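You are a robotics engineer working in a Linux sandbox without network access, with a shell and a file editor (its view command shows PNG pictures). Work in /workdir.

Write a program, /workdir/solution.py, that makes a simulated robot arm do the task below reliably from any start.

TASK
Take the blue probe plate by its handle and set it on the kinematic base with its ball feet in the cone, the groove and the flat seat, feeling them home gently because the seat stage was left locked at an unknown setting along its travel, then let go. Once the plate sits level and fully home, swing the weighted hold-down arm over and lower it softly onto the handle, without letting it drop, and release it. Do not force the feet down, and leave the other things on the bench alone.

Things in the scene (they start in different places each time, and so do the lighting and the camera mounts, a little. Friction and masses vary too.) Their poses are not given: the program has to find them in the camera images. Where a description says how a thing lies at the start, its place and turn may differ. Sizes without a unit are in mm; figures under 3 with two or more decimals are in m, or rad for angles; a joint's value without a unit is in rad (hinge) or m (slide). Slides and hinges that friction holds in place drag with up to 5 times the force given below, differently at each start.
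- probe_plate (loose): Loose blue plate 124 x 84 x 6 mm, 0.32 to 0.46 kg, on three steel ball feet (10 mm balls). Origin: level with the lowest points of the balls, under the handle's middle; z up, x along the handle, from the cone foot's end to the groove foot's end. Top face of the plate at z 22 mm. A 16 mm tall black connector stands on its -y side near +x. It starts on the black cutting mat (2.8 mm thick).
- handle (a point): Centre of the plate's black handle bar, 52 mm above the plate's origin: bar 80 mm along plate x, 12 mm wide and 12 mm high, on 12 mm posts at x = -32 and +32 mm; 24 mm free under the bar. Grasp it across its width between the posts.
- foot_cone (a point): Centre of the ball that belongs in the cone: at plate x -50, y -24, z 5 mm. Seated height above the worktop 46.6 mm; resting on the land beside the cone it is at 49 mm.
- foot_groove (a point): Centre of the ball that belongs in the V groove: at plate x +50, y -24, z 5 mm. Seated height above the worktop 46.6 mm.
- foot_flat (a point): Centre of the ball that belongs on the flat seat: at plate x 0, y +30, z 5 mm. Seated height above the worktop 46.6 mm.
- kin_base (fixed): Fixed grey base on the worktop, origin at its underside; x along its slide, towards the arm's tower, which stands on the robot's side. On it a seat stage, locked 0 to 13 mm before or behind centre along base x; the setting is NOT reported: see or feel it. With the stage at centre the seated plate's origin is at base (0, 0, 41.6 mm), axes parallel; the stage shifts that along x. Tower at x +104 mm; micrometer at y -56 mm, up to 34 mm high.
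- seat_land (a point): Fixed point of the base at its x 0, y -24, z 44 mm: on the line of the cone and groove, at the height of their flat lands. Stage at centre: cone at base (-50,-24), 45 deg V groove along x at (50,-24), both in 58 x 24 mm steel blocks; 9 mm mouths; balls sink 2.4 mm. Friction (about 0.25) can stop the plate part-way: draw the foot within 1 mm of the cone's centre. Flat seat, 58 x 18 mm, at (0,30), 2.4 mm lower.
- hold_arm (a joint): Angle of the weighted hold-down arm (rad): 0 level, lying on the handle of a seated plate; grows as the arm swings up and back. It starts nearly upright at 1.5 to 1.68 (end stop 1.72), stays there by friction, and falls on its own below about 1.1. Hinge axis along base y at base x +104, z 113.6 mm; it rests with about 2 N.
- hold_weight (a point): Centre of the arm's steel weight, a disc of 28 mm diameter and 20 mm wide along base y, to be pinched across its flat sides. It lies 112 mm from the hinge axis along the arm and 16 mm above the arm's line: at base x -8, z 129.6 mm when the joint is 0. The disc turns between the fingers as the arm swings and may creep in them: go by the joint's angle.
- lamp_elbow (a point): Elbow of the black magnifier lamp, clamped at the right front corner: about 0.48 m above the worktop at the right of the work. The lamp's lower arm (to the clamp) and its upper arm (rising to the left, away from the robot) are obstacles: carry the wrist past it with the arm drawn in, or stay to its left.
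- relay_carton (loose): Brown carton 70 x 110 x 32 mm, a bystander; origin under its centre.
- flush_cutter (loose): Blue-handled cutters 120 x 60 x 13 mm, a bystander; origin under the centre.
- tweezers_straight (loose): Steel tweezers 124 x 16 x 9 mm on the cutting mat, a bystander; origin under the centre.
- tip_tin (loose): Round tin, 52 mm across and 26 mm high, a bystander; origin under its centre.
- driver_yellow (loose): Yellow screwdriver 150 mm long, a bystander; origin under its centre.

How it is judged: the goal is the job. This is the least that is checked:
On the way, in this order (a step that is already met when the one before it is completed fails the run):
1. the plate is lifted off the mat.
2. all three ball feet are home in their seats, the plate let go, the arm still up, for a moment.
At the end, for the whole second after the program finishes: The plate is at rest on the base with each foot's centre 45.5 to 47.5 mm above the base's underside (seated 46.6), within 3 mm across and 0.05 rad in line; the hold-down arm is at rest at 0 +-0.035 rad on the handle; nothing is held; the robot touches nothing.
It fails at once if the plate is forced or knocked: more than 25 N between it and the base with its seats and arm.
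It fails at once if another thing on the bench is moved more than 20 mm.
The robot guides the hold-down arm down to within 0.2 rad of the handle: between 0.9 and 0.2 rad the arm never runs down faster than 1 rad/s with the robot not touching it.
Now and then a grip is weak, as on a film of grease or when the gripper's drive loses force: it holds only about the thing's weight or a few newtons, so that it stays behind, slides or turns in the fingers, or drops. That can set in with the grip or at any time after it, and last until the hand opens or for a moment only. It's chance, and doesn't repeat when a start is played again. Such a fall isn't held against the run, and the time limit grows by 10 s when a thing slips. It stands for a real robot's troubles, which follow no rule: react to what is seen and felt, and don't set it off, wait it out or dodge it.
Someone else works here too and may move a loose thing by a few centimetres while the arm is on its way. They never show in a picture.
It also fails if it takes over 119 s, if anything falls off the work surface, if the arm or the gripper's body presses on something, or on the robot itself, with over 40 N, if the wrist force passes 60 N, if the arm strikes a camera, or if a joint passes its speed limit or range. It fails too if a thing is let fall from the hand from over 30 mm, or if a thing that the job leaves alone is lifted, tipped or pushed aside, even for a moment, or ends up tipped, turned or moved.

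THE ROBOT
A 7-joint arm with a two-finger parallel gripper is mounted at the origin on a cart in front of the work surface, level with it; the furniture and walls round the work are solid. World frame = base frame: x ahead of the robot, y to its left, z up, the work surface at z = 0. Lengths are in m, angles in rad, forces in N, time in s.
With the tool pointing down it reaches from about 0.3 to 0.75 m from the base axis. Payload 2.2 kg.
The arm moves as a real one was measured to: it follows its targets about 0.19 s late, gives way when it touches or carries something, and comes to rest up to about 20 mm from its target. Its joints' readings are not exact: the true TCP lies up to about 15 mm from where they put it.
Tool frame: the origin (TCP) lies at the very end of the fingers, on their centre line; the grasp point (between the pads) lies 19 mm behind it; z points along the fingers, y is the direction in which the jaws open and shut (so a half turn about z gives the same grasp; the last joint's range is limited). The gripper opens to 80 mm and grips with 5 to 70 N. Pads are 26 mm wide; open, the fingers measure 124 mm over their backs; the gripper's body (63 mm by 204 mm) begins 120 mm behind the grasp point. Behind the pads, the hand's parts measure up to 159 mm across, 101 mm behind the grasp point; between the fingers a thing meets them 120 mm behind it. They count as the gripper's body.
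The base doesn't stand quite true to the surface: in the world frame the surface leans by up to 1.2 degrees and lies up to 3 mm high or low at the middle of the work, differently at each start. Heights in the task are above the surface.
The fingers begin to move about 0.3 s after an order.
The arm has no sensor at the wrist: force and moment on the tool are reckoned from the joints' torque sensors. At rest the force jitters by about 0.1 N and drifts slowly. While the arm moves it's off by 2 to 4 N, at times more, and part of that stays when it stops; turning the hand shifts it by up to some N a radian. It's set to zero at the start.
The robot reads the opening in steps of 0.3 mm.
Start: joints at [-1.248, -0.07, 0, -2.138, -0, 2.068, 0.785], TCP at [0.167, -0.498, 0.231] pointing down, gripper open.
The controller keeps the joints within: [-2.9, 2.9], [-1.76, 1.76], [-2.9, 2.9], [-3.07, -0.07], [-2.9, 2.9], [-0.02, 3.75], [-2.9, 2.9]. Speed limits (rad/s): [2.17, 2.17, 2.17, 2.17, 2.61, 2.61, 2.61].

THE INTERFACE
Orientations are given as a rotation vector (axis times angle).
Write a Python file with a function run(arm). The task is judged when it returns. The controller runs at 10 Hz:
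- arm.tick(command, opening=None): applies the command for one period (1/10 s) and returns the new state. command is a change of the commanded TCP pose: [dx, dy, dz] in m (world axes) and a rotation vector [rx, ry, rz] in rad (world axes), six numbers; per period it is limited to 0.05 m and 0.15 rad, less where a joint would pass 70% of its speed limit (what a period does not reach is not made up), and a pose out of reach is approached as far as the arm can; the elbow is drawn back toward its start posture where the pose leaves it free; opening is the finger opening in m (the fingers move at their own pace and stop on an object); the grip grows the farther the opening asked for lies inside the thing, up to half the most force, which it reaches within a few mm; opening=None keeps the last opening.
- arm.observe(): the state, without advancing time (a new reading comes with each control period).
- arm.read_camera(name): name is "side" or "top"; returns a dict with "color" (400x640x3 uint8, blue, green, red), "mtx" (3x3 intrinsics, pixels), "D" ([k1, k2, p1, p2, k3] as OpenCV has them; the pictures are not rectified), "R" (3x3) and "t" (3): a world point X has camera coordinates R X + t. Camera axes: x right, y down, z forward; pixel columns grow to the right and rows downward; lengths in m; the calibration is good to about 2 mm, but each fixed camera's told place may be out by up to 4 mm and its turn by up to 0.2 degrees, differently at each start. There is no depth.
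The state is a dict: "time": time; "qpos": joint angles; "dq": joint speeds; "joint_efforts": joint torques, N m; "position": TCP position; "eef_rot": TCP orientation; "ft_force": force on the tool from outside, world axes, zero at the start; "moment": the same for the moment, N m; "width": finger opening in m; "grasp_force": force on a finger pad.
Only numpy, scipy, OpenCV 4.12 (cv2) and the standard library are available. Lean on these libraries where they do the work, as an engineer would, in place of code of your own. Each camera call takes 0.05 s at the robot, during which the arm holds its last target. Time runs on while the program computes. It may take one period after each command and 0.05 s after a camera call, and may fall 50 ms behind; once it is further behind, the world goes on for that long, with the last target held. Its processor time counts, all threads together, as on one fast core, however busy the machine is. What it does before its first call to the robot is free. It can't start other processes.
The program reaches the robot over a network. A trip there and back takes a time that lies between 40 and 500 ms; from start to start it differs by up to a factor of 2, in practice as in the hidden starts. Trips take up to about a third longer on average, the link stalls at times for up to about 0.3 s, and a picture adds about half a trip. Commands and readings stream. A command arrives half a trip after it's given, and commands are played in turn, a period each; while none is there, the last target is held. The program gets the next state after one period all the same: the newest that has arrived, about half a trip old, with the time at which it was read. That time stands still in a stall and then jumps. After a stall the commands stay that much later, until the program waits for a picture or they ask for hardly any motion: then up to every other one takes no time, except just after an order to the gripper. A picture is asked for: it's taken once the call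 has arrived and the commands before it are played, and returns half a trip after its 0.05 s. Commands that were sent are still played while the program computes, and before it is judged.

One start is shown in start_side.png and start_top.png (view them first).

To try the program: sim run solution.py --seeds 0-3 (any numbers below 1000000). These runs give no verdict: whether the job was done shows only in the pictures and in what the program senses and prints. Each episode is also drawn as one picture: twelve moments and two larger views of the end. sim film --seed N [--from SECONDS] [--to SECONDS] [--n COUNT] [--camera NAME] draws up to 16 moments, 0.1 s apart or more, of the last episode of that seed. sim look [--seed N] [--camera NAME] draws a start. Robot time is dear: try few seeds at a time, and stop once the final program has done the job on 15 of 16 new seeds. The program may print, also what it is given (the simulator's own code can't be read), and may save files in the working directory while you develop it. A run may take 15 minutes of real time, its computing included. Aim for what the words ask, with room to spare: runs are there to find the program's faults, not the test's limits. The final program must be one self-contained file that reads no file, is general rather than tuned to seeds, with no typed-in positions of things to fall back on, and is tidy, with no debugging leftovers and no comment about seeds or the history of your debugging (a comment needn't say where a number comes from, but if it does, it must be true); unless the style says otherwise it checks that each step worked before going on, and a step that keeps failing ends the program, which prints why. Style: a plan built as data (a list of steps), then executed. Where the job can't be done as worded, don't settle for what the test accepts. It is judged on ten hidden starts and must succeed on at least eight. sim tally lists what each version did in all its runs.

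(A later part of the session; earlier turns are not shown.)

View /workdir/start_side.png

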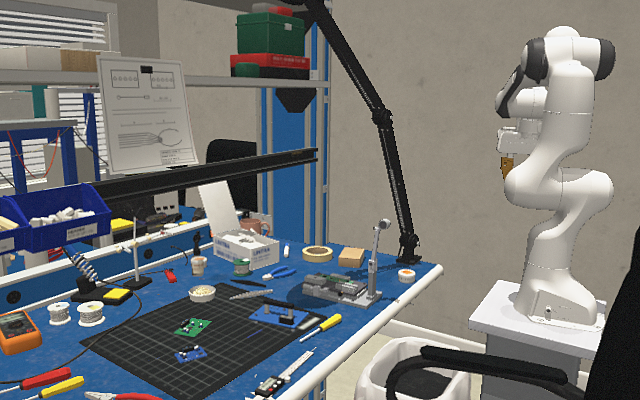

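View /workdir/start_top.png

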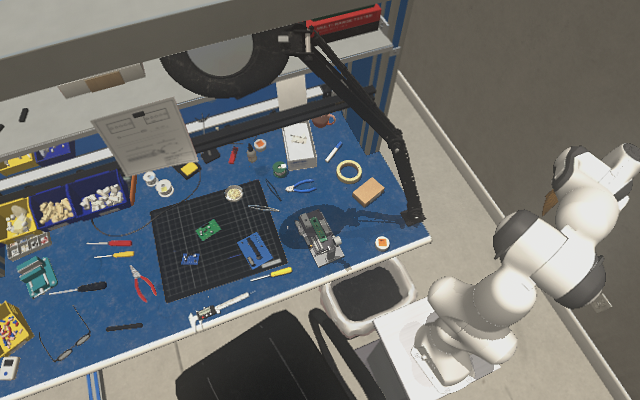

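```bash
cd /workdir; python3 pl.py 1 22.5 33; mv p.png p1.png; python3 pl.py 2 17 67; python3 sh.py 2 3 4 5 6 7 9 10 11
```

View /workdir/p1.png

View /workdir/p.png

View /workdir/v.png

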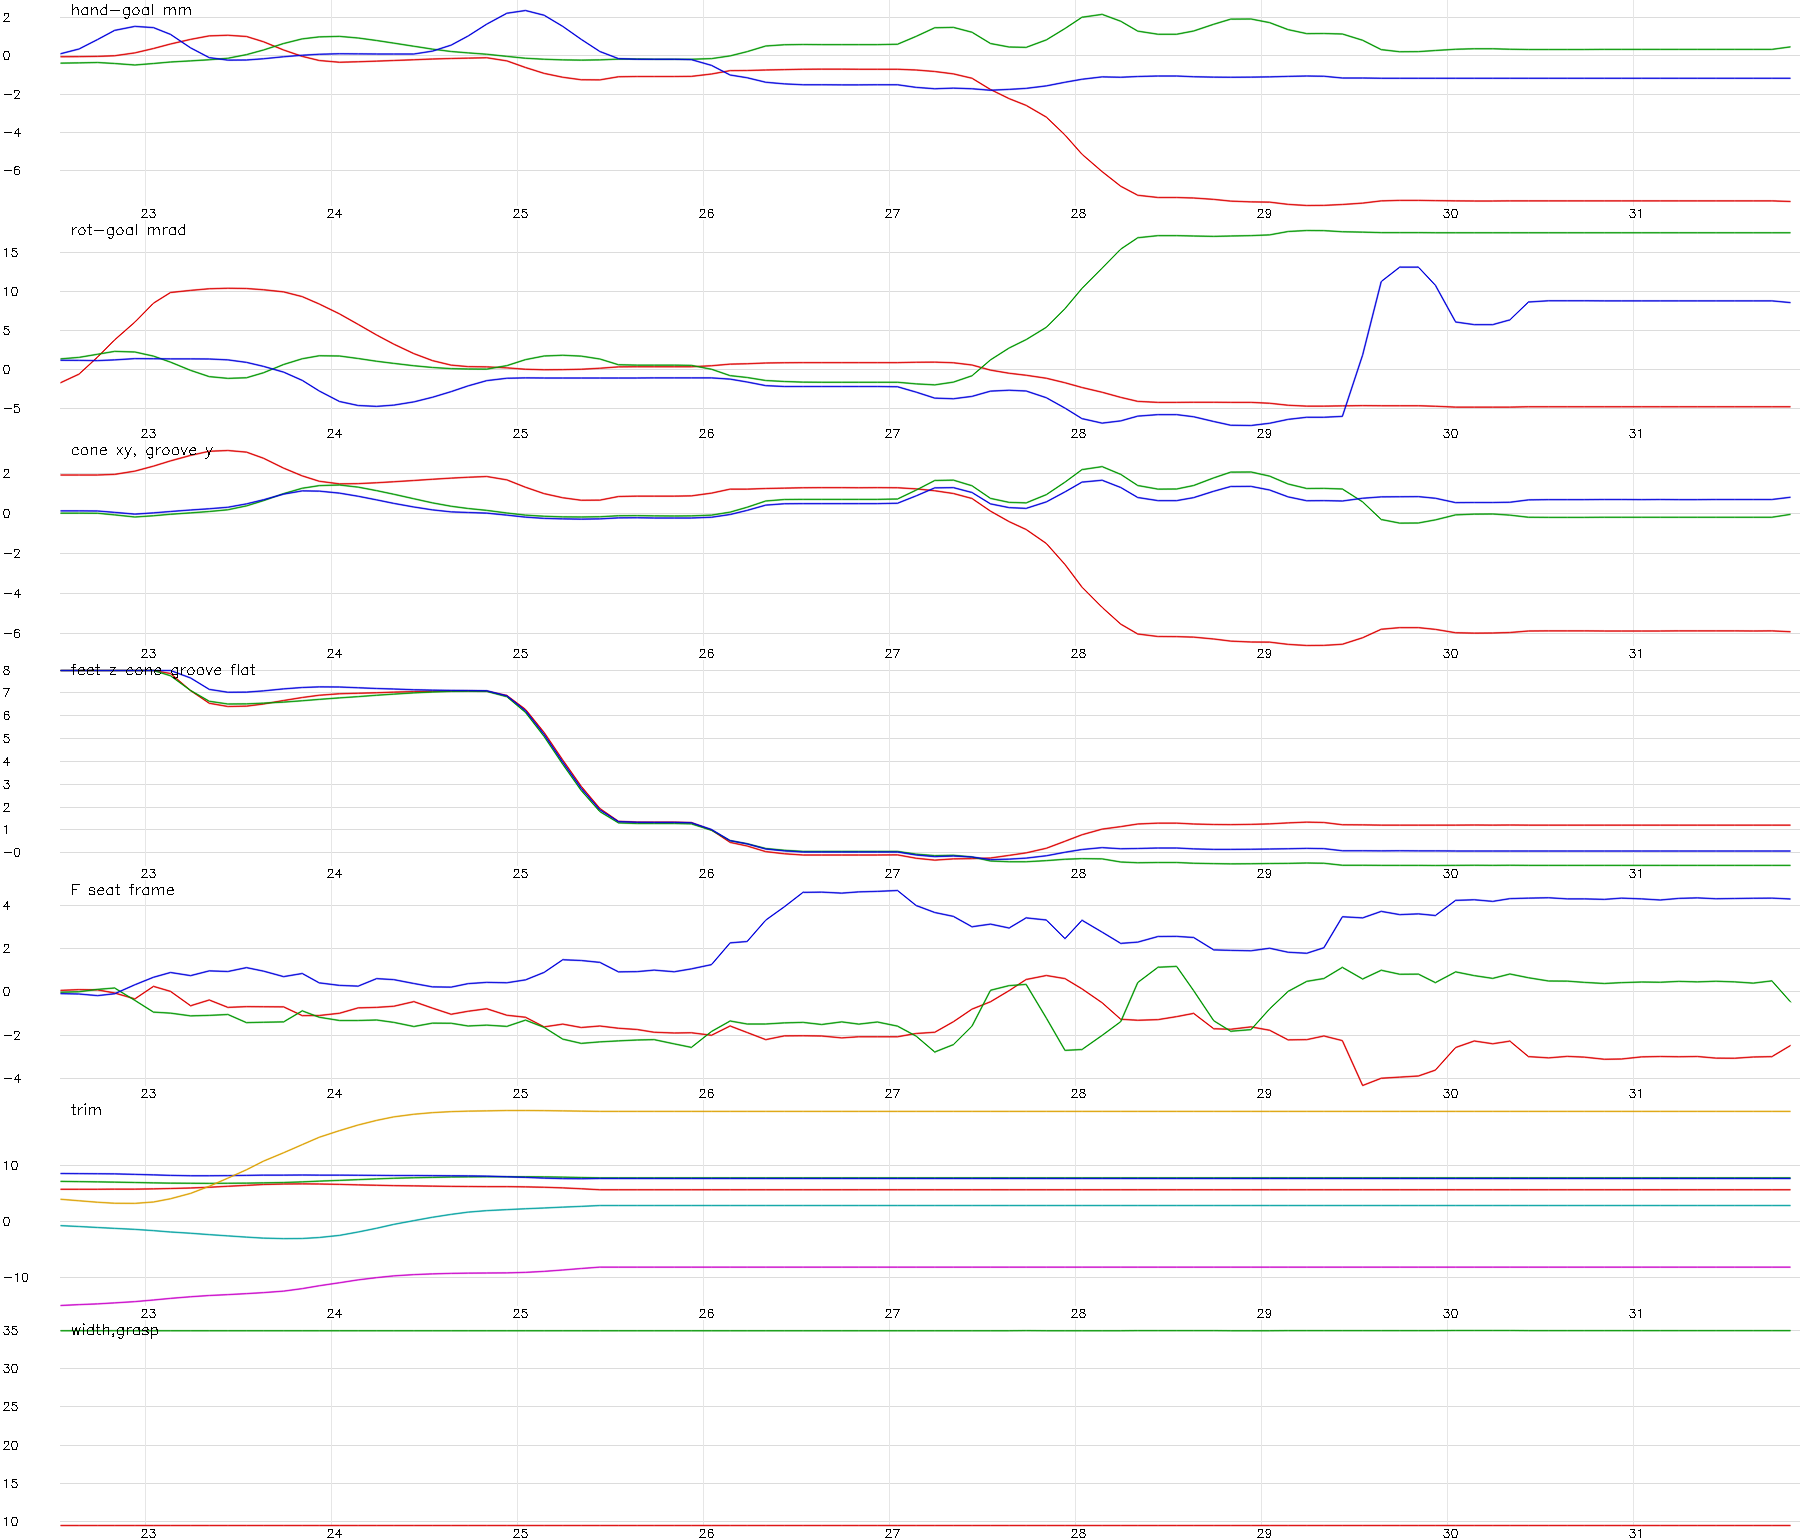

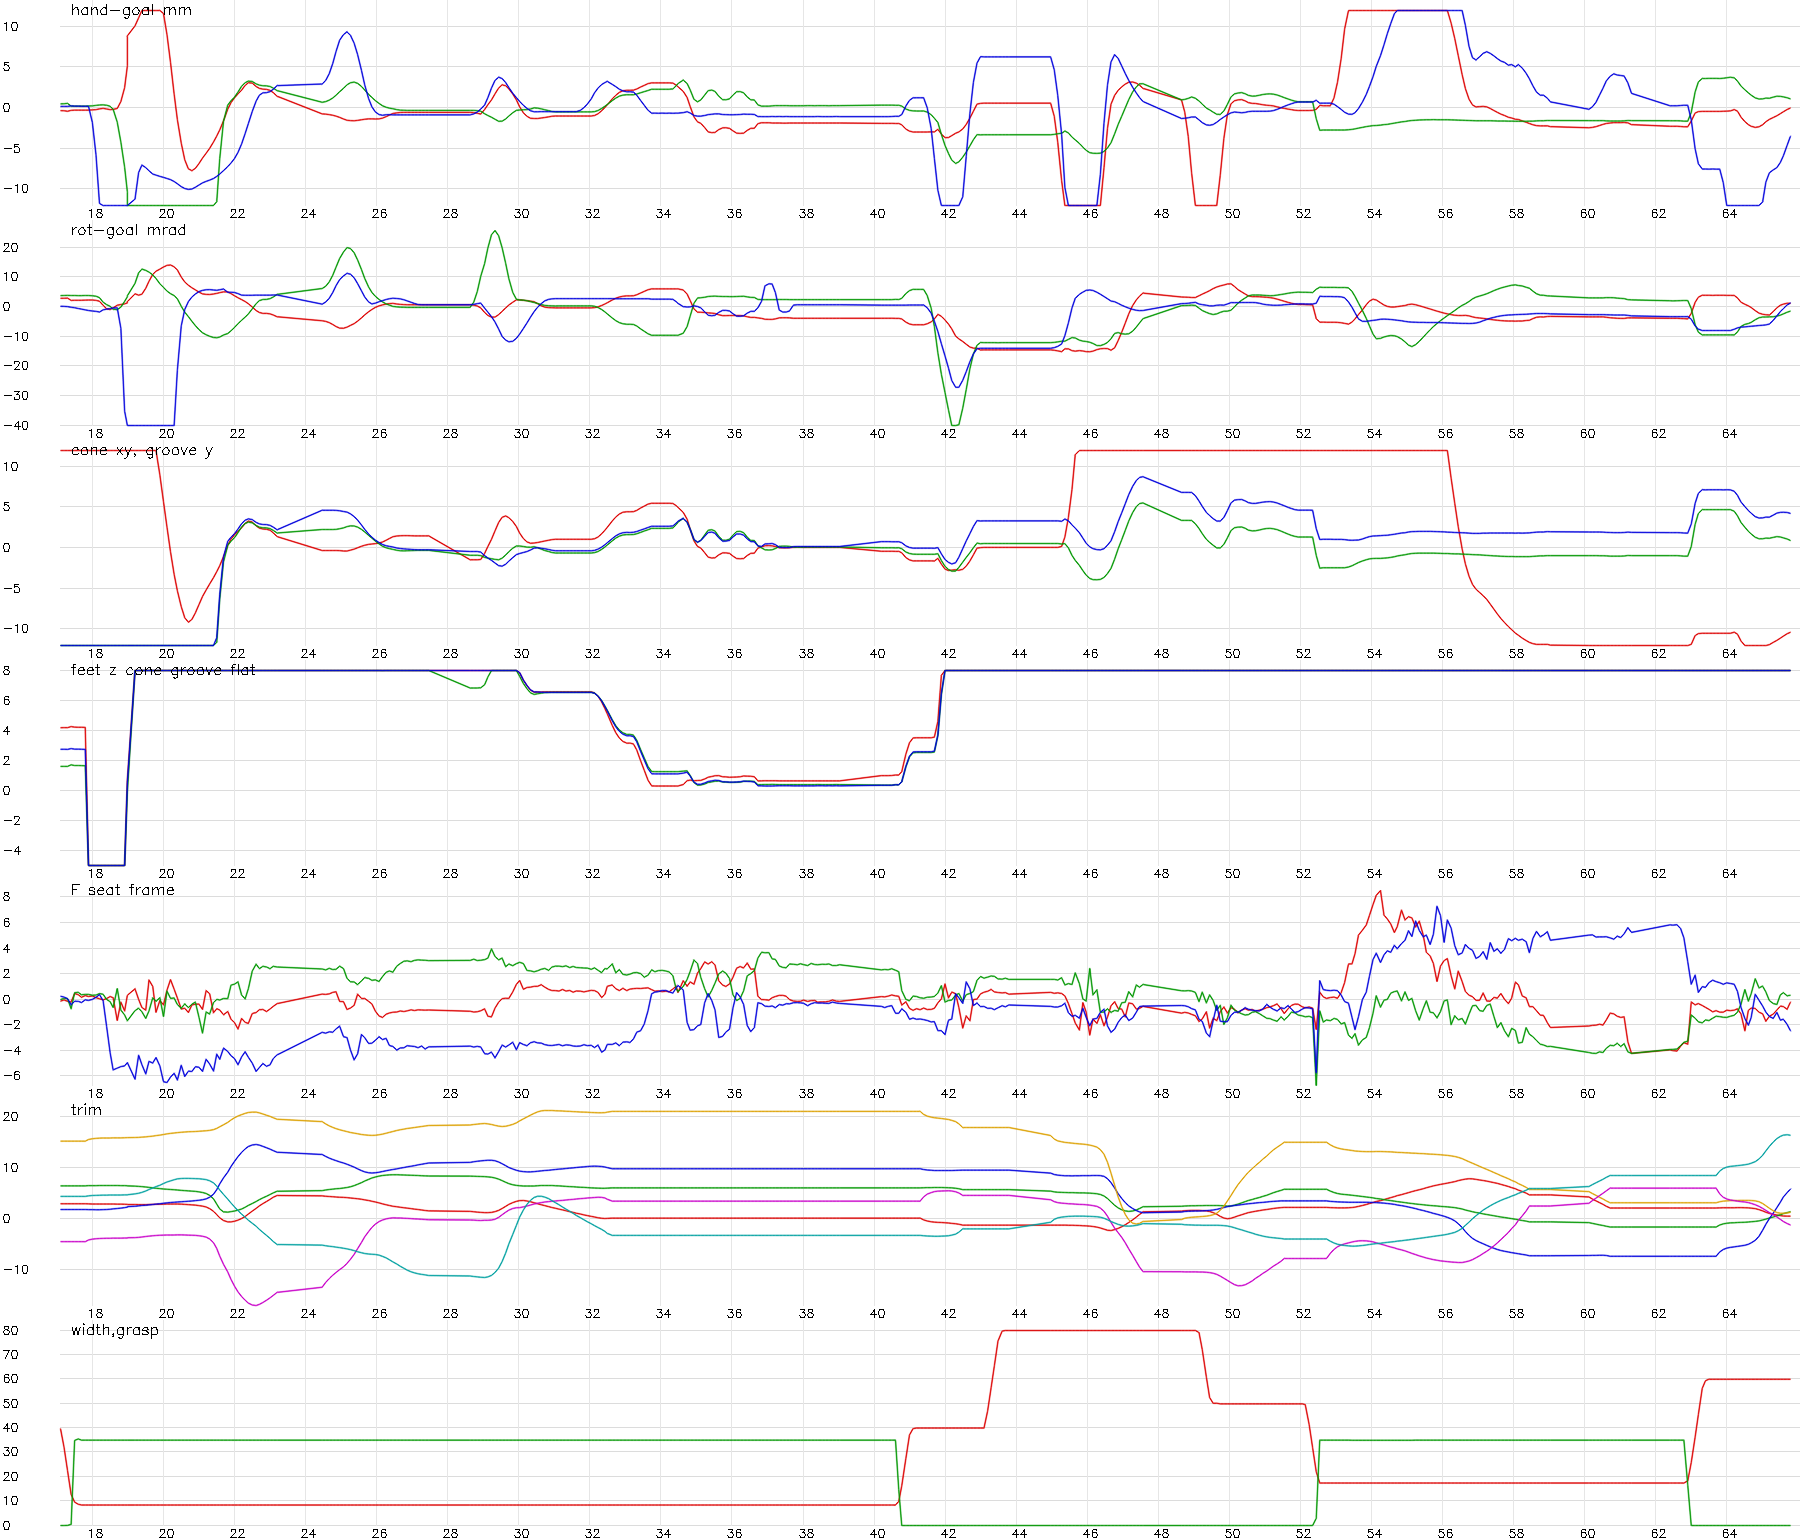

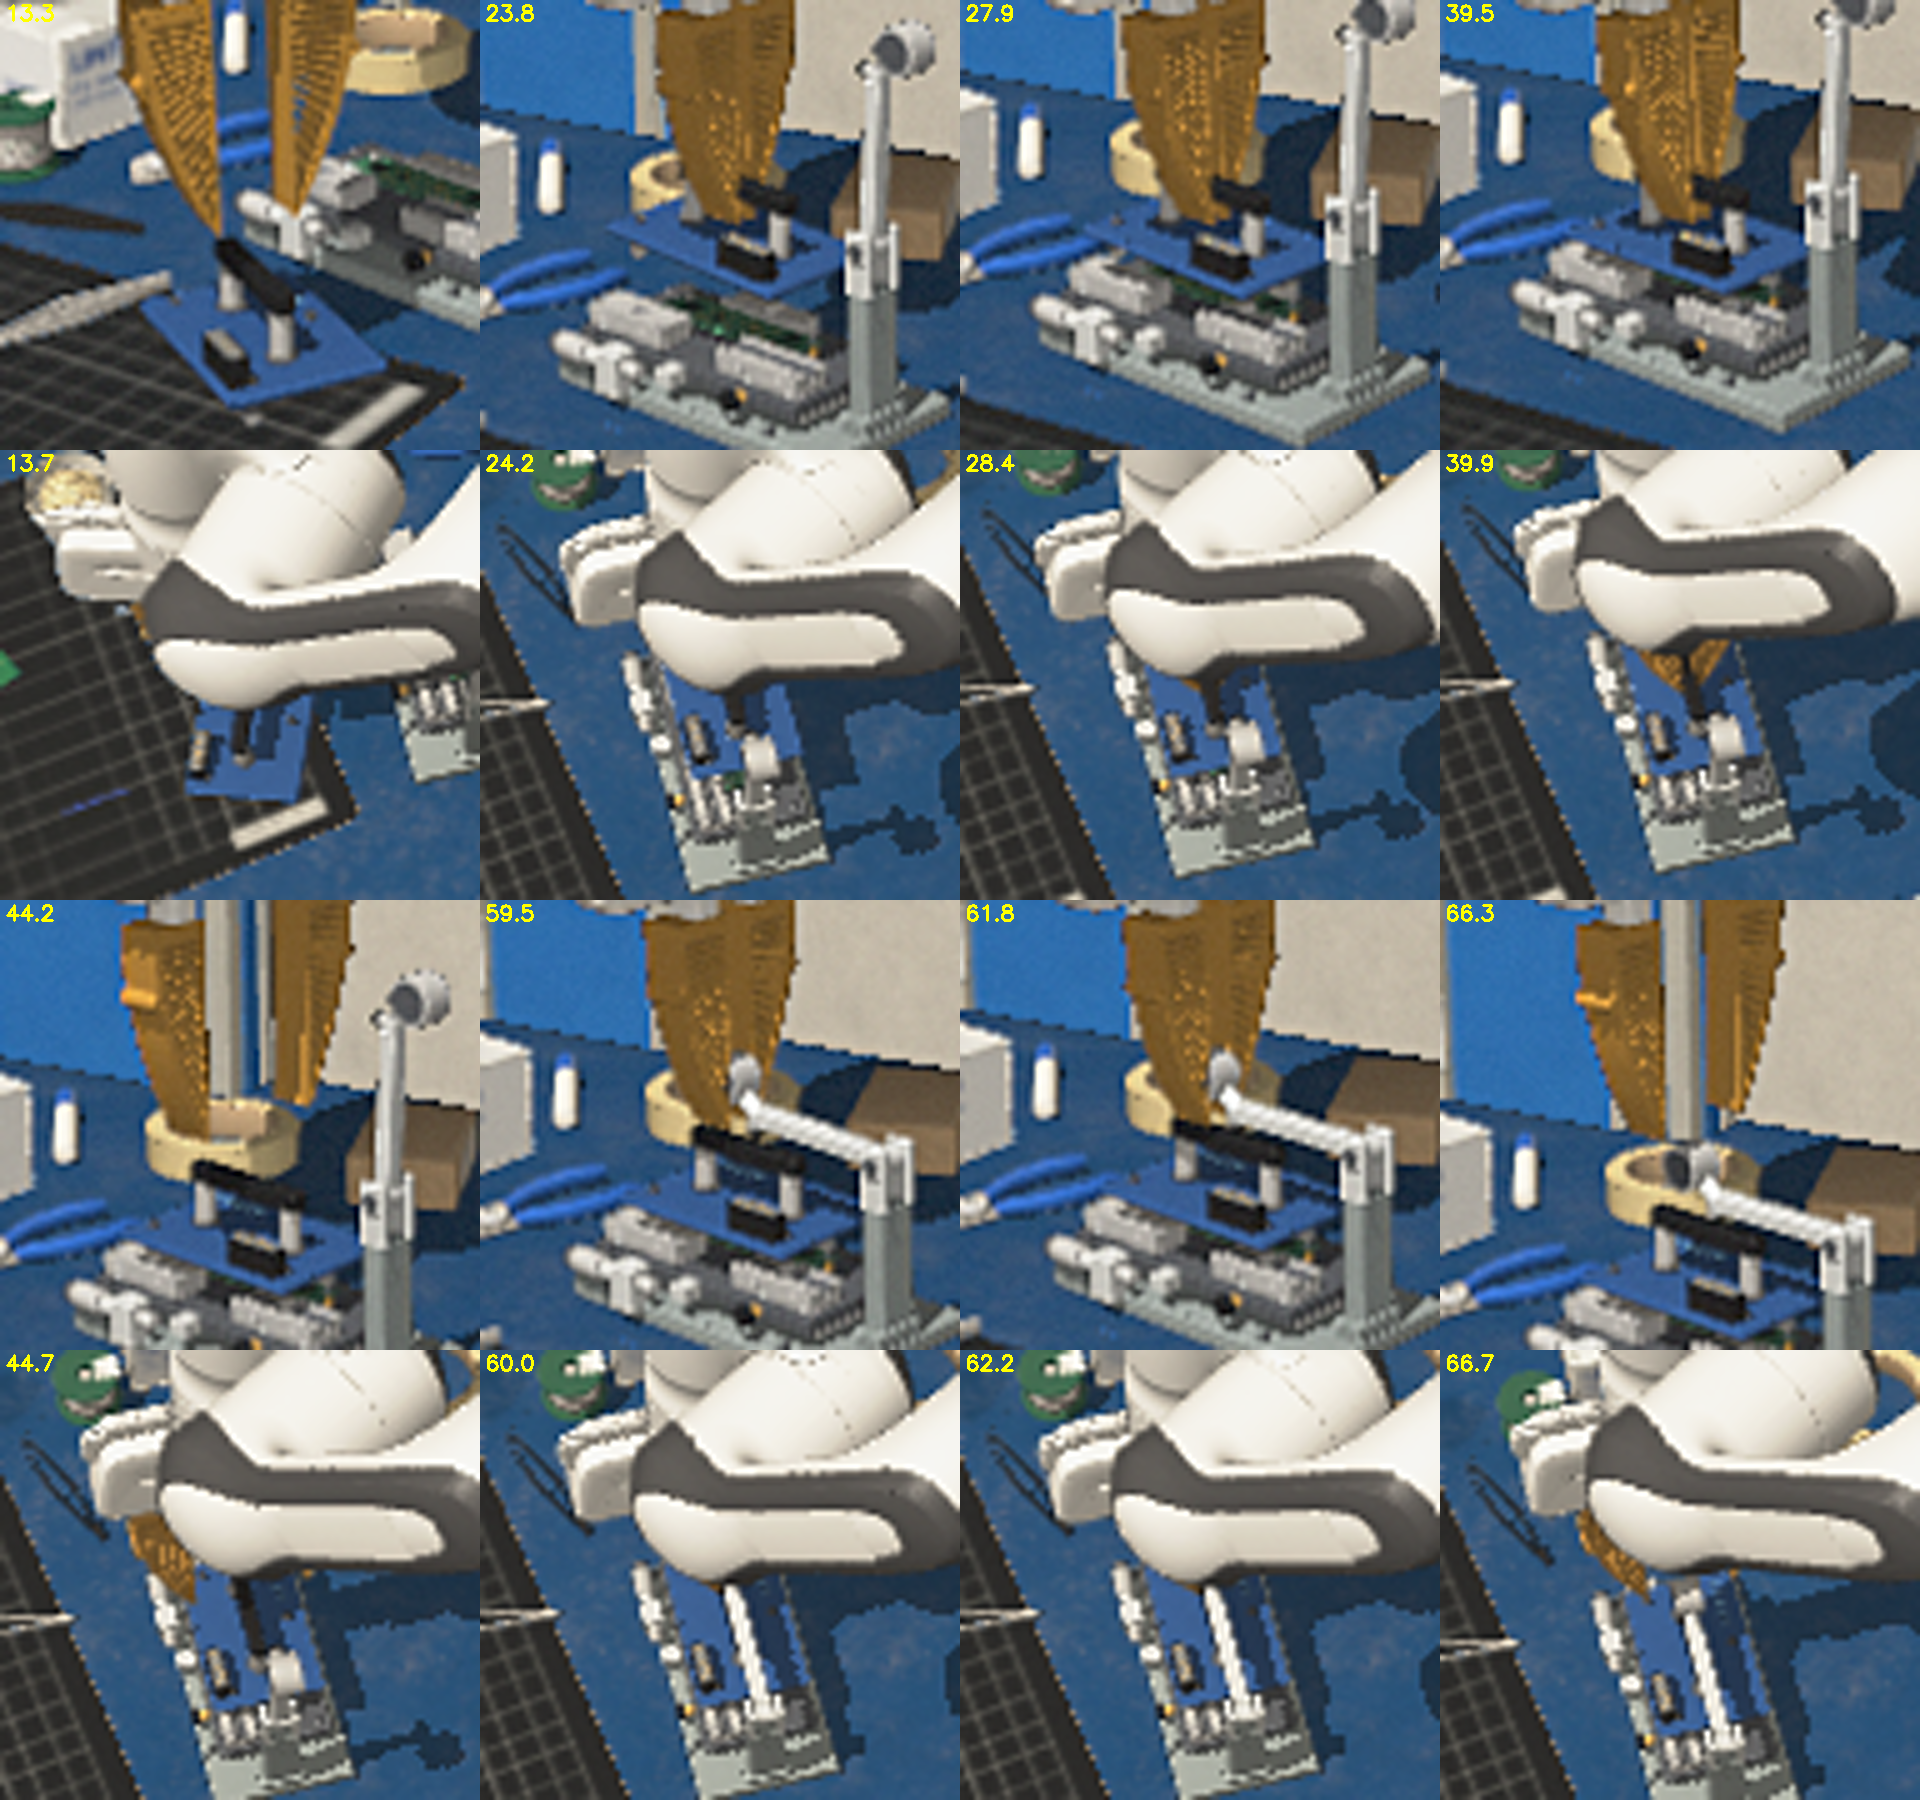

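```bash
cd /workdir; python3 - <<'E'
s=open('solution.py').read()
def rep(a,b):
    global s
    assert s.count(a)==1,(s.count(a),a); s=s.replace(a,b)
def between(a,b,new):
    global s
    i=s.index(a);j=s.index(b,i) if b else len(s); s=s[:i]+new+s[j:]
rep('''def require(condition, complaint):
    if not condition:
        raise StepFailed(complaint)
''','''class GripFailed(StepFailed):
    """The fingers missed, lost or let slide what they were meant to hold."""


def require(condition, complaint, failure=StepFailed):
    if not condition:
        raise failure(complaint)
''')
rep("CONE_FOOT = np.array([-50, -24, 5]) * MM\nFEET = np.array([[-50, -24, 5], [50, -24, 5], [0, 30, 5]]) * MM\n","FEET = np.array([[-50, -24, 5], [50, -24, 5], [0, 30, 5]]) * MM  # cone, groove, flat\nHANDLE = np.array([0, 0, 52]) * MM\n")
between("    def lean(self","    def route",'''    def lean(self, force=(0, 0, 0), moment=(0, 0, 0), opening=None):
        """One period in contact: stay springy about the goal and add a force and moment at the fingertips."""
        J, give = self.springiness()
        self.send(self.goal, give @ J.T @ np.r_[force, moment], opening)

''')
rep("LANDING_OFFSET = 2 * MM  # the plate lands this far towards the tower and is drawn back into the cone\nPRESS, DRAW = 6.0, 6.0  # N\n",
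'''LANDING = pose((3.5 * MM, 0, 0), (0, -0.015, 0))  # cone foot first, on the tower's side of its cone
SEAT_LOAD = 10.0  # N on the seats while feeling for them, the plate's own weight included
DRAW = 6.0  # N
''')
rep('''        self.grip = None  # the held plate in the frame of the hand as reported
''','''        self.grip = None  # the held plate in the frame of the hand as reported
''')
rep('''        spread = [0.02, 0.02, 0.01, tilt, tilt, 0.2]
''','''        for view in views:
            view.hide_parts([(TOWER, self.base), (LEVER, lever_pose(self.base, self.lever_angle))])
        spread = [0.02, 0.02, 0.01, tilt, tilt, 0.2]
''')
between("        self.grip = np.linalg.inv(self.robot.hand) @ self.plate\n        print(\"in hand\"","    def sight_lever",'''        print("in hand", np.round(relative(self.seen_hand(), self.plate) * 1e3, 1))
        # A plate that hangs askew from its handle is levelled by the seats, not by tilting the hand after it.
        pitch = relative(self.seen_hand(), self.plate)[4]
        levelled = self.plate @ pose(HANDLE, (0, np.clip(pitch, -0.03, 0.03) - pitch, 0)) @ pose(-HANDLE)
        self.grip = np.linalg.inv(self.robot.hand) @ levelled
        return np.linalg.norm(apply(self.plate, HANDLE) - apply(expected, HANDLE))

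''')
between("    def check_holding","    def check_handle",'''    def check_holding(self, thing, width):
        require(-6 * MM < self.robot.width - width < 3 * MM, f"the {thing} is not between the fingers", GripFailed)

''')
rep("self.check_holding(HANDLE_WIDTH)",'self.check_holding("handle", HANDLE_WIDTH)')
between("    def collision_watch","    # -- finding",'''    def watch(self, limit, *checks):
        """What to check while moving: that the force stays within limit of what it is now, and the given checks."""
        start = self.robot.force

        def check_all():
            for check in checks:
                check()
            require(np.linalg.norm(self.robot.force - start) < limit, "the hand ran into something", GripFailed)

        return check_all

    def lever_is_up(self):
        return self.lever_angle > LEVER_DOWN

''')
rep("DRAW = 6.0  # N\n","DRAW = 6.0  # N\nLEVER_DOWN = 0.05  # the hold-down arm is taken to lie on the handle when seen below this angle\n")
rep('''    def check_seated(self):''','''    def check_weight(self):
        self.check_holding("weight", WEIGHT_WIDTH)

    def check_seated(self):''')
between("    def go_over_plate","    def aim_at_handle",'''    def find_plate_again(self):
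        """Look round where the plate last was; it may lie askew, on the base or against it."""
        views, backdrops = self.look(doubt=8 * MM), [MAT_COLOUR, BENCH_COLOUR]
        last = upright((*self.plate[:2, 3], self.base[2, 3]), np.arctan2(self.plate[1, 0], self.plate[0, 0]))
        guess = search(views, plate_parts, last, 0.1, np.arange(0, 0.05, 0.006),
                       turns(0.6, 0.2, rolls=(-0.3, 0, 0.3, 0.6), pitches=(-0.3, 0, 0.3)), backdrops[1:])
        guess = search(views, plate_parts, guess, 0.012, np.arange(-9, 10, 3) * MM,
                       turns(0.1, 0.1, rolls=(-0.15, 0, 0.15), pitches=(-0.15, 0, 0.15)), backdrops)
        self.sight_plate(views, guess, 0.2)

    def left_of_base(self, hand):
        """A waypoint, turned like hand, that keeps clear of both the raised weight and the lamp."""
        waypoint = hand.copy()
        waypoint[:3, 3] = apply(self.base, (0.07, -0.16, TRAVEL_HEIGHT - 0.02))
        return waypoint

    def over_handle(self, height):
        return self.as_reported(self.plate @ raised(HANDLE_GRASP, height))

    def go_over_plate(self):
        hover = self.over_handle(HOVER)
        self.robot.move([self.left_of_base(hover), hover], 0.25, HANDLE_OPENING)
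        self.robot.settle(4 * MM)

    def let_go_of_plate(self):
        """Set down whatever is still held, open the hand and draw it off the handle."""
        robot = self.robot
        robot.stop()
        if self.grip is not None:
            self.plate = robot.hand @ self.grip
            hanging, lowest = robot.force[2], robot.hand[2, 3] - (self.plate[2, 3] - self.base[2, 3]) - 10 * MM
            while robot.width > HANDLE_WIDTH / 2 and robot.force[2] < hanging + 4 and robot.goal[2, 3] > lowest:
                robot.track(raised(robot.goal, -1.5 * MM))
        self.grip = None
        robot.work_fingers(HANDLE_OPENING)
        robot.move([robot.goal @ pose((0, 0, HOVER))], 0.12)

    def go_to_lookout(self):
        self.robot.move([self.left_of_base(self.lookout()), self.lookout()], 0.25, WIDE_OPEN)
        self.robot.settle(8 * MM)

''')
rep("            hover = self.as_reported(self.plate @ raised(HANDLE_GRASP, HOVER))\n","            hover = self.over_handle(HOVER)\n")
rep("< 20 * MM:\n                return","< 30 * MM:\n                return")
rep('''        robot, watch = self.robot, self.collision_watch()
        path = [self.as_reported(self.plate @ raised(HANDLE_GRASP, height)) for height in (35 * MM, 0)]
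        robot.move(path, 0.06, HANDLE_OPENING, watch)
''','''        robot, watch = self.robot, self.watch(10)
        robot.move([self.over_handle(HOVER - 5 * MM), self.over_handle(0)], 0.06, HANDLE_OPENING, watch)
''')
rep('''        robot.move([self.holding(plate) for plate in (lifted, beside, above)], 0.1, watch=self.check_handle)
        robot.settle(2 * MM, watch=self.check_handle)
''','''        watch = self.watch(16, self.check_handle)
        robot.move([self.holding(plate) for plate in (lifted, beside, above)], 0.1, watch=watch)
        robot.settle(2 * MM, watch=watch)
''')
rep("    def work_fingers(",'''    def stop(self):
        """Give up the motion under way and stay where the hand is."""
        self.goal = self.expected = self.hand
        self.recent_goals = [self.goal] * len(self.recent_goals)
        for _ in range(3 + self.delay):
            self.lean()

    def work_fingers(''')
between("    # -- seating the plate","    # -- lowering",'''    # -- seating the plate

    def landing(self, height):
        return self.holding(self.seat @ raised(LANDING, height))

    def align_plate(self):
        """Bring the plate, as seen in the hand, to just above its seats."""
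        for height in (10 * MM, 7 * MM):
            self.sight_held_plate()
            watch = self.watch(12, self.check_handle)
            self.robot.move([self.landing(height)], 0.03, watch=watch)
            self.robot.settle(1.2 * MM, 1.5, watch)

    def feel_home(self):
        """Land lightly, draw the cone foot against its cone, and shake the groove foot into its groove.

        A draw away from the tower loads the cone foot, so that it drops in and does not climb out beyond.
        """
        robot, axes = self.robot, self.seat[:3, :3]
        hanging, watch = robot.force[2], self.watch(17, self.check_handle)
        robot.move([self.landing(1.5 * MM)], 0.008, watch=watch)
        print("press")
        extra = 0.0
        for load, along, across, twist, point in SEATING_PUSHES:
            if load == SEAT_LOAD:
                extra = np.clip(extra + 0.15 * (load - (robot.force[2] - hanging)), -4, 5)
            force = axes @ (along, across, -load - extra)
            lever = axes @ (point - HANDLE_GRASP[:3, 3])
            robot.lean(force, np.cross(lever, force) + axes[:, 2] * twist)
            watch()
        slid = self.sight_held_plate()
        print("slid", slid, "extra", extra)
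        require(slid < 5 * MM, "the handle slid in the fingers", GripFailed)
        self.check_seated()

    def release_plate(self):
        robot = self.robot
        robot.work_fingers(HANDLE_OPENING, self.seat[:3, :3] @ (-1, 0, -4))
        self.grip = None
        robot.move([self.over_handle(HOVER)], 0.08)
        robot.work_fingers(WIDE_OPEN)

    def inspect_plate(self):
        views = self.look()
        self.sight_lever(views)
        self.sight_plate(views, self.plate)
        self.check_seated()

''')
rep("\n\nclass Job:",'''

def seating_pushes():
    """Period by period: load, force along and across the base, moment about the vertical, point they act at."""
    cone, middle = FEET[0], FEET.mean(0) * (0, 2, 1)
    press = [(load, 0, 0, 0, cone) for load in np.r_[np.linspace(1, SEAT_LOAD, 10), [SEAT_LOAD] * 6]]
    draw = [(SEAT_LOAD, -DRAW * min(i / 10, 1), 2 * np.sin(i * np.pi / 4), 0, cone) for i in range(24)]
    shake = [(SEAT_LOAD, -2, 0, 0.8 * (1 - i / 30) * np.sin(i * np.pi / 5), middle) for i in range(25)]
    ease = [(0.6 * SEAT_LOAD, -1.5, 0, 0, middle)] * 4
    return press + draw + shake + ease


SEATING_PUSHES = seating_pushes()


class Job:''')
rep("    def sight_lever(self, views, angles):","    def sight_lever(self, views):")
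rep("guess = max(angles, key","guess = max(np.arange(0, 1.73, 0.06), key")
between("    def grasp_weight",None,'''    def grasp_weight(self):
        """Come up to the weight with the open fingers on either side of the arm, and pinch it."""
        robot, watch = self.robot, self.watch(12)
        pinch = self.at_weight(self.lever_angle)
        robot.move([self.as_reported(pinch @ pose((-45 * MM, 0, 0)))], 0.12, WIDE_OPEN, watch)
        robot.settle(4 * MM, watch=watch)
        self.look()
        robot.move([self.as_reported(pinch)], 0.08, 50 * MM, watch)
        robot.settle(1.5 * MM, watch=watch)
        robot.work_fingers(WEIGHT_WIDTH - 2.2 * MM)
        print("grasp", robot.width, robot.state["grasp_force"])
        self.check_weight()

    def swing_lever(self, end, speed, limit):
        robot, start = self.robot, self.at_weight(self.lever_angle)
        shifts = [gap(self.at_weight(angle), start)[:3] for angle in np.linspace(self.lever_angle, end, 15)[1:]]
        robot.move([pose(shift) @ robot.goal for shift in shifts], speed, watch=self.watch(limit, self.check_weight))

    def lower_lever(self):
        self.swing_lever(0.25, 0.045, 22)
        self.robot.settle(3 * MM, 1.0, self.check_weight)
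        self.sight_lever(self.look())

    def rest_lever(self):
        """Lower the last of the way, going by the arm's angle as seen, until it lies on the handle."""
        self.swing_lever(0.0, 0.015, 10)
        for _ in range(7):
            self.robot.lean((0, 0, -2))
        self.sight_lever(self.look())
        require(self.lever_angle < 0.02, f"the hold-down arm is still {self.lever_angle:.2f} rad up")

    def release_lever(self):
        robot = self.robot
        robot.work_fingers(60 * MM)
        robot.move([raised(robot.goal, HOVER)], 0.1, WIDE_OPEN)
        robot.settle(6 * MM)

    def let_go_of_lever(self):
        """After a slip: open the hand and stand back over the plate."""
        robot = self.robot
        robot.stop()
        robot.work_fingers(WIDE_OPEN)
        robot.move([self.over_handle(HOVER + 45 * MM)], 0.12)
        robot.settle(6 * MM)

    def inspect_result(self):
        self.inspect_plate()
        require(not self.lever_is_up(), f"the hold-down arm stands at {self.lever_angle:.2f} rad")

    def check_plate_is_free(self):
        require(self.lever_angle > 1.3, "the hold-down arm lies over the plate")


# ---------------------------------------------------------------- the plan

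# After a failure the actions are done, then the plan goes on from the step 'resume'.
Fallback = namedtuple("Fallback", "actions resume")
# A step without a fallback for its failure is simply tried again; it is skipped unless needed(job).
Step = namedtuple("Step", "action if_failed if_grip_failed needed", defaults=(None, None, lambda job: True))

LOOK_AGAIN = Fallback([Job.check_plate_is_free, Job.go_to_lookout, Job.find_plate_again], Job.go_over_plate)
REGRASP = Fallback([Job.let_go_of_plate, *LOOK_AGAIN.actions], Job.go_over_plate)
REPINCH = Fallback([Job.let_go_of_lever], Job.inspect_plate)

PLAN = [
    Step(Job.find_base),
    Step(Job.swing_past_lamp),
    Step(Job.find_plate),
    Step(Job.go_over_plate),
    Step(Job.aim_at_handle, if_failed=LOOK_AGAIN),
    Step(Job.grasp_handle, if_grip_failed=REGRASP),
    Step(Job.carry_plate, if_grip_failed=REGRASP),
    Step(Job.align_plate, if_failed=REGRASP, if_grip_failed=REGRASP),
    Step(Job.feel_home, if_failed=Fallback([], Job.align_plate), if_grip_failed=REGRASP),
    Step(Job.release_plate),
    Step(Job.inspect_plate, if_failed=Fallback([Job.check_plate_is_free], Job.aim_at_handle)),
    Step(Job.grasp_weight, if_grip_failed=REPINCH, needed=Job.lever_is_up),
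    Step(Job.lower_lever, if_failed=Fallback([], Job.rest_lever), if_grip_failed=REPINCH, needed=Job.lever_is_up),
    Step(Job.rest_lever, if_grip_failed=REPINCH, needed=Job.lever_is_up),
    Step(Job.release_lever),
    Step(Job.inspect_result, if_failed=Fallback([], Job.inspect_plate)),
]
MOST_FAILURES = 4  # of any one step


def run(arm):
    job, failures, index = Job(arm), Counter(), 0
    actions = [step.action for step in PLAN]
    while index < len(PLAN):
        step = PLAN[index]
        name = step.action.__name__
        try:
            if step.needed(job):
                print("--", name)
                step.action(job)
            index += 1
        except StepFailed as failure:
            print(f"{name} failed: {failure}")
            failures[name] += 1
            if failures[name] >= MOST_FAILURES:
                print(f"Stopped: {name} keeps failing.")
                return
            fallback = step.if_grip_failed if isinstance(failure, GripFailed) else step.if_failed
            fallback = fallback or Fallback([], step.action)
            try:
                for action in fallback.actions:
                    print("--", action.__name__)
                    action(job)
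            except StepFailed as reason:
                print(f"Stopped: cannot recover, {reason}.")
                return
            index = actions.index(fallback.resume)
    print("Done: the plate is seated and the hold-down arm rests on its handle.")
''')
open('solution.py','w').write(s)
E
./go.sh 1,3,4,5 || ./go.sh 3-5
```

```text
seed 1: ran (38.56 s, 2.55 s of it while the program computed)
  peaks (forces smoothed over 0.04 s; joint_speed as a share of its limit): {'wrist_N': 9.27, 'joint_speed': 0.5}
  printed:
    0.0 -- find_base
    1.6 base [   5.6    2.5   -4.7   -0.4   16.5   21.5   -4.4  -15.9 1811.1 -918.3  946.6  680.1] [0.77 0.85]
    1.6 -- swing_past_lamp
    5.5 -- find_plate
    6.4 hand [-8.3  7.5 -0.3  4.9 13.6 10.1] [0.79 0.9 ]
    6.8 plate [ -32.1 -139.   -38.4   13.2   -4.7 -117.8] [0.87 0.87]
    6.8 -- go_over_plate
    10.2 -- aim_at_handle
    11.0 hand [-11.1   7.7  -3.4   3.2  16.1  10.9] [0.86 0.99]
    11.2 plate [ -32.  -138.9  -38.5   11.6   -7.5 -116.7] [0.89 0.87]
    11.2 -- grasp_handle
    14.1 grasp 0.00957 34.99457269906998
    14.1 -- carry_plate
    18.2 -- align_plate
    18.9 hand [-9.6  9.1 -3.6  2.6 17.3 12. ] [0.87 0.  ]
    19.0 plate [-1.2  1.1 24.8 -9.4 -2.5  1.1] [0.88 0.95]
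    19.0 in hand [  2.1   2.6 -35.7 -12.2  -3.5  -4.2]
    22.2 hand [-10.4  10.   -3.3   1.7  18.3  13.7] [0.89 0.  ]
    22.4 plate [  3.4   1.6  10.5  39.3 -16.2  -0.9] [0.83 0.91]
    22.4 in hand [  1.5   5.5 -35.7  27.8  -4.6  -8.5]
    23.9 -- feel_home
    25.0 press
    32.5 hand [-10.3  10.   -3.    1.7  18.5  14.9] [0.89 0.  ]
    32.7 plate [  0.2   1.8   0.1  15.3 -11.2  -7.6] [0.86 0.95]
    32.7 in hand [  1.6   6.7 -34.9  45.9  -6.4 -16.7]
    32.7 slid 0.0007228682631137238 extra -0.024197950854640493
    32.7 feet [ 0.   2.2 -0.9 -0.   1.4  0.2  0.4  1.8  0.5]
    32.7 -- release_plate
    36.3 -- inspect_plate
    37.0 hand [-9.2  8.6 -4.   2.4 20.7 16.7] [0.82 0.81]
    37.1 lever 1.081 [0.76 0.55]
    37.2 plate [ 0.1  2.3  0.4 32.8 -8.  -8.4] [0.8  0.93]
    37.2 feet [-0.1  2.6 -0.8 -0.2  1.7  0.   0.3  2.1  1.4]
    37.2 inspect_plate failed: the plate is not home: 2.6 mm aside, 0.4 mm high
    37.2 -- check_plate_is_free
    37.2 Stopped: cannot recover, the hold-down arm lies over the plate.
seed 3: ran (62.63 s, 2.86 s of it while the program computed)
  peaks (forces smoothed over 0.04 s; joint_speed as a share of its limit): {'wrist_N': 7.27, 'joint_speed': 0.51}; upsets: ['probe_plate was moved 25 mm at 8.4 s']
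  printed:
    0.0 -- find_base
    1.6 base [   -4.      3.8    -3.4     1.4   -18.    -10.4   -11.    -12.7   294.5 -1368.4   520.3  -343.4] [0.84 0.86]
    1.6 -- swing_past_lamp
    5.3 -- find_plate
    6.2 hand [-10.2   2.5   2.    2.4  14.2  -3.9] [0.74 0.9 ]
    6.6 plate [ -17.1 -205.   -38.1    9.9   -4.5   -3.5] [0.9  0.91]
    6.6 -- go_over_plate
    10.1 -- aim_at_handle
    11.0 hand [-11.5   3.4  -1.8   1.   17.   -5.2] [0.81 0.  ]
    11.2 plate [  -5.1 -227.5  -38.3   -4.4   -1.1   -5.2] [0.85 0.83]
    11.2 -- grasp_handle
    15.7 grasp 0.00957 34.99463886022568
    15.7 -- carry_plate
    20.8 -- align_plate
    21.5 hand [-10.6   5.1  -3.1   0.6  17.6  -4.2] [0.82 0.  ]
    21.6 plate [-0.   4.2 26.1 -6.8 -0.6 16.9] [0.89 0.9 ]
    21.6 in hand [  0.8   6.3 -33.6  -7.3  -1.   12.7]
    24.6 hand [-11.    5.3  -3.3   0.3  17.9  -3.4] [0.86 0.  ]
    24.7 plate [  4.2  -1.6   9.8 -20.1 -13.6   5.6] [0.89 0.85]
    24.7 in hand [  0.6   5.5 -33.3 -24.7   0.7  17.3]
    26.9 -- feel_home
    28.0 press
    35.7 hand [-11.2   5.4  -2.8   0.2  18.4  -2.6] [0.86 0.  ]
    35.8 plate [ 0.9  0.9  0.8 22.4 -3.3  6.6] [0.88 0.88]
    35.8 in hand [ -0.3   5.4 -32.3  -8.   13.8  26.1]
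    35.8 slid 0.0018907960564400518 extra 1.916261940229956
    35.8 feet [1.  0.5 0.1 1.  1.1 0.5 0.6 0.8 1.5]
    35.8 -- release_plate
    39.4 -- inspect_plate
    40.2 hand [-10.2   4.7  -3.5   1.1  19.7   1.6] [0.83 0.49]
    40.2 lever 1.579 [0.87 0.86]
    40.3 plate [ 0.7  1.3  0.8 26.3 -5.4  2.8] [0.85 0.87]
    40.3 feet [ 0.7  1.  -0.1  0.7  1.3  0.5  0.6  1.2  1.6]
    40.3 -- grasp_weight
    43.8 hand [-8.8  1.9 -2.5  0.7 21.   5.2] [0.86 0.73]
    48.0 grasp 0.01827 21.79812580347061
    48.0 -- lower_lever
    53.6 hand [-9.   2.7 -3.4  0.6 21.1  5.5] [0.79 0.  ]
    53.6 lever 0.253 [0.83 0.96]
    53.6 -- rest_lever
    57.5 hand [-9.4  3.2 -4.4  0.3 21.6  5.9] [0.76 0.  ]
    57.5 lever 0.014 [0.92 0.95]
    57.5 -- release_lever
    60.3 -- inspect_result
    61.1 hand [-8.1  1.6 -5.8  1.3 21.9  4.8] [0.84 0.85]
    61.1 lever -0.013 [0.85 0.9 ]
    61.2 plate [ 1.1  1.8  1.4 42.7 -8.7 -5.3] [0.81 0.8 ]
    61.2 feet [ 1.   1.9 -0.   1.   1.4  0.8  1.2  1.6  2.7]
    61.2 Done: the plate is seated and the hold-down arm rests on its handle.
seed 4: ran (106.21 s, 4.89 s of it while the program computed)
  peaks (forces smoothed over 0.04 s; joint_speed as a share of its limit): {'wrist_N': 9.7, 'joint_speed': 0.52}
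  printed:
    0.0 -- find_base
    1.7 base [   6.8   -1.6   -0.1   -5.5   15.2  -14.8    2.5  -15.6  180.2  779.   901.4 1907.9] [0.81 0.86]
    1.7 -- swing_past_lamp
    6.4 -- find_plate
    7.6 hand [-3.6  2.6 -2.4 -0.9 16.2 20. ] [0.79 0.69]
    8.0 plate [  77.3 -216.7  -38.    11.6   -7.1  223.5] [0.89 0.89]
    8.0 -- go_over_plate
    11.4 -- aim_at_handle
    12.4 hand [-9.2  1.6 -5.3 -0.6 17.3 16.9] [0.79 0.  ]
    12.6 plate [  77.4 -217.1  -38.2   -0.3   -7.2  225.7] [0.89 0.83]
    12.6 -- grasp_handle
    16.4 grasp 0.00957 34.990074634552
    16.4 -- carry_plate
    21.8 -- align_plate
    22.7 hand [-7.3  2.8 -6.8 -1.  18.1 16.2] [0.77 0.95]
    22.8 plate [ 0.3  3.1 25.2  5.6  2.  -7.4] [0.84 0.89]
    22.8 in hand [  1.1   3.1 -33.6   0.7   1.3  -5.9]
    25.9 hand [-7.1  2.6 -7.  -1.5 18.6 15.6] [0.81 0.87]
    26.0 plate [  4.6  -1.   10.2 -18.4 -16.7  11.4] [0.87 0.89]
    26.0 in hand [  1.6   1.5 -32.8 -19.    1.3   6.4]
    27.7 -- feel_home
    28.8 press
    36.6 hand [-7.4  2.7 -7.  -1.7 18.8 15.3] [0.83 0.97]
    36.8 plate [  2.3   2.3   1.3  46.3 -17.  -10. ] [0.85 0.88]
    36.8 in hand [  2.    3.2 -31.   20.1  -1.9  -4.9]
    36.8 slid 0.0020335440732552404 extra 5.0
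    36.8 feet [ 2.   2.7 -0.7  1.9  1.6  1.   2.5  2.1  2.7]
    36.8 feel_home failed: the plate is not home: 3.3 mm aside, 1.3 mm high
    36.8 -- align_plate
    37.8 hand [-7.3  2.6 -7.  -1.9 19.  15.1] [0.83 0.96]
    37.9 plate [  2.4   2.4   1.3  47.7 -17.8 -10.9] [0.85 0.88]
    37.9 in hand [  2.1   3.2 -30.8  21.2  -2.5  -5.5]
    38.7 align_plate failed: the hand ran into something
    38.7 -- let_go_of_plate
    42.3 -- check_plate_is_free
    42.3 -- go_to_lookout
    45.8 -- find_plate_again
    46.9 hand [-4.4  1.9 -4.4 -2.4 24.8 20.7] [0.88 0.85]
    47.8 plate [ 1.2  0.4  0.5  9.6 -5.9  0.2] [0.89 0.87]
    47.8 -- go_over_plate
    51.1 -- aim_at_handle
    52.0 hand [-6.4  1.4 -6.7 -0.5 22.6 18.9] [0.79 0.99]
    52.2 plate [  1.4   0.7   0.7  15.  -14.6   2.1] [0.86 0.88]
    52.2 -- grasp_handle
    55.2 grasp 0.00957 34.99575465917587
    55.2 -- carry_plate
    57.5 -- align_plate
    58.4 hand [-6.7  1.9 -7.3 -0.5 23.1 18.2] [0.79 0.94]
    58.6 plate [ -0.8  -0.3  25.1 -19.   10.8  -6.9] [0.85 0.86]
    58.6 in hand [ -1.8   1.6 -36.4 -13.5  13.4  -4.5]
    62.0 hand [-6.5  0.9 -7.9 -0.6 23.1 17.6] [0.83 0.89]
    62.1 plate [  3.5  -1.6   9.1  -0.8 -18.7  15.1] [0.84 0.87]
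    62.1 in hand [ -0.9  -0.2 -35.2 -14.7  11.7  10.1]
    64.2 -- feel_home
    65.3 press
    73.1 hand [-6.7  1.3 -7.6 -0.9 23.6 16.9] [0.81 0.93]
    73.2 plate [ 1.7  2.1  1.1 26.6 -7.6 -9.5] [0.85 0.88]
    73.2 in hand [ -1.2   1.4 -34.2  10.4  12.1   1.4]
    73.2 slid 0.0012952018015270116 extra 3.236400588866376
    73.2 feet [1.4 2.4 0.1 1.4 1.5 0.8 1.9 1.9 1.9]
    73.2 feel_home failed: the plate is not home: 2.8 mm aside, 1.1 mm high
    73.2 -- align_plate
    74.1 hand [-6.9  1.7 -7.5 -1.3 24.  16.3] [0.81 0.94]
    74.2 plate [  1.8   2.7   1.5  45.1 -12.8 -10.4] [0.86 0.89]
    74.2 in hand [ -1.4   2.3 -33.9  28.4   7.3   1. ]
    77.3 hand [-6.5  1.1 -7.5 -1.3 24.1 15.9] [0.81 0.93]
    77.5 plate [  3.3  -1.9   9.  -46.1   1.9   3.9] [0.87 0.89]
    77.5 in hand [ -1.5  -0.2 -35.3 -16.3  24.9   5.6]
    79.9 -- feel_home
    81.0 press
    88.8 hand [-6.4  0.8 -7.7 -1.5 24.3 15.4] [0.84 0.89]
    88.9 plate [ 1.5  1.6  0.9 18.  -3.2 -7. ] [0.85 0.88]
    88.9 in hand [ -1.8   0.2 -34.1  -0.4  33.8   1.8]
    88.9 slid 0.0010588248942821881 extra 3.9730869595540517
    88.9 feet [1.4 1.9 0.3 1.4 1.2 0.6 1.7 1.5 1.4]
    88.9 feel_home failed: the plate is not home: 2.3 mm aside, 0.9 mm high
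    88.9 -- align_plate
    89.8 hand [-6.3  0.7 -7.8 -1.6 24.4 14.7] [0.84 0.89]
    89.9 plate [  1.9   2.7   1.4  46.2 -13.1  -9.1] [0.86 0.88]
    89.9 in hand [ -1.3   1.2 -33.6  27.8  24.1  -0.1]
    93.2 hand [-6.3  0.4 -7.9 -1.6 24.9 14.1] [0.79 0.88]
    93.3 plate [  3.   -2.    9.  -50.5   3.1   6.7] [0.88 0.89]
    93.3 in hand [ -2.1  -1.1 -34.8 -21.1  42.8   8.2]
    95.8 -- feel_home
    96.8 press
    104.6 hand [-6.3  0.5 -7.8 -1.6 24.8 13.8] [0.84 0.88]
    104.8 plate [  1.8   1.9   1.1  26.9 -11.   -9.2] [0.85 0.89]
    104.8 in hand [ -1.2   0.1 -33.9   4.1  31.1   0.7]
    104.8 slid 0.0012083322627494814 extra 2.280358333143573
    104.8 feet [ 1.5  2.2 -0.1  1.5  1.3  1.   2.   1.7  1.9]
    104.8 feel_home failed: the plate is not home: 2.7 mm aside, 1.1 mm high
    104.8 Stopped: feel_home keeps failing.
seed 5: ran (64.96 s, 2.82 s of it while the program computed)
  peaks (forces smoothed over 0.04 s; joint_speed as a share of its limit): {'wrist_N': 7.19, 'joint_speed': 0.5}
  printed:
    0.0 -- find_base
    1.8 base [  -4.2   -1.5   -3.3   12.6    1.9  -11.3  -11.6  -14.  -677.7 -342.2 -397.5  564.3] [0.78 0.81]
    1.8 -- swing_past_lamp
    6.3 -- find_plate
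    7.4 hand [-6.9  0.5 -1.3  0.2 14.2 28.7] [0.77 0.87]
    7.9 plate [ 103.4 -233.8  -38.1    7.2   -7.1 -393.2] [0.89 0.91]
    7.9 -- go_over_plate
    12.2 -- aim_at_handle
    13.2 hand [-11.    0.6  -3.   -0.1  14.8  24.5] [0.83 0.  ]
    13.3 plate [ 102.9 -234.1  -38.1    0.5   -3.3 -387.5] [0.86 0.89]
    13.3 -- grasp_handle
    16.5 grasp 0.00957 34.943619668483734
    16.5 -- carry_plate
    22.2 -- align_plate
    23.2 hand [-9.8  0.2 -6.1  0.1 15.1 23.6] [0.7  0.72]
    23.3 plate [  4.5  -1.9  26.  -21.8 -10.5 -13.2] [0.87 0.91]
    23.3 in hand [  4.1   1.5 -32.4 -14.3  -8.6 -16.4]
    26.8 hand [-9.8  0.1 -6.6 -0.3 15.6 22.7] [0.78 0.8 ]
    26.9 plate [  3.6  -1.8  10.1  -7.9 -12.7  11.1] [0.87 0.9 ]
    26.9 in hand [  4.6   0.5 -31.2 -21.5  -7.1  -6.5]
    28.0 -- feel_home
    29.1 press
    36.9 hand [-10.1   0.5  -6.5  -0.8  15.9  22. ] [0.76 0.94]
    37.1 plate [  0.7  -0.2   0.1 -10.5  -1.3  -0.2] [0.85 0.91]
    37.1 in hand [  4.4   0.6 -31.  -35.    2.1  -5.6]
    37.1 slid 0.0007405542717959178 extra -1.0808576727262054
    37.1 feet [ 0.7 -0.1  0.3  0.7 -0.2  0.5  0.7 -0.2 -0.2]
    37.1 -- release_plate
    40.7 -- inspect_plate
    41.6 hand [-9.  -0.3 -6.6 -0.7 18.  17.5] [0.85 0.82]
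    41.6 lever 1.578 [0.85 0.87]
    41.8 plate [  0.5  -0.5  -0.  -17.4   1.    2.7] [0.88 0.91]
    41.8 feet [ 0.5 -0.5  0.4  0.5 -0.3  0.3  0.4 -0.4 -0.5]
    41.8 -- grasp_weight
    45.5 hand [-9.5 -0.5 -5.2 -1.  19.2 14.9] [0.79 0.89]
    49.8 grasp 0.01827 22.163960337638855
    49.8 -- lower_lever
    55.1 hand [-9.7  0.2 -5.9 -1.  19.4 14.8] [0.77 0.84]
    55.2 lever 0.243 [0.71 0.93]
    55.2 -- rest_lever
    59.2 hand [-9.9 -0.1 -5.6 -1.4 20.  14.3] [0.72 0.89]
    59.2 lever 0.032 [0.85 0.91]
    59.2 rest_lever failed: the hold-down arm is still 0.03 rad up
    59.2 -- release_lever
    62.4 -- inspect_result
    63.4 hand [-7.9 -0.7 -7.5 -0.9 20.2 11.3] [0.76 0.91]
    63.4 lever -0.004 [0.81 0.86]
    63.5 plate [  0.    0.2  -0.2 -16.7   0.8   1.3] [0.86 0.88]
    63.5 feet [ 0.1  0.2  0.3  0.1  0.3  0.2  0.   0.3 -0.7]
    63.5 Done: the plate is seated and the hold-down arm rests on its handle.
seed 1 drawn, picture: /workdir/pics/film_30_1.png
seed 3 drawn, picture: /workdir/pics/film_30_3.png
seed 4 drawn, picture: /workdir/pics/film_30_4.png
seed 5 drawn, picture: /workdir/pics/film_30_5.png
4 run
```

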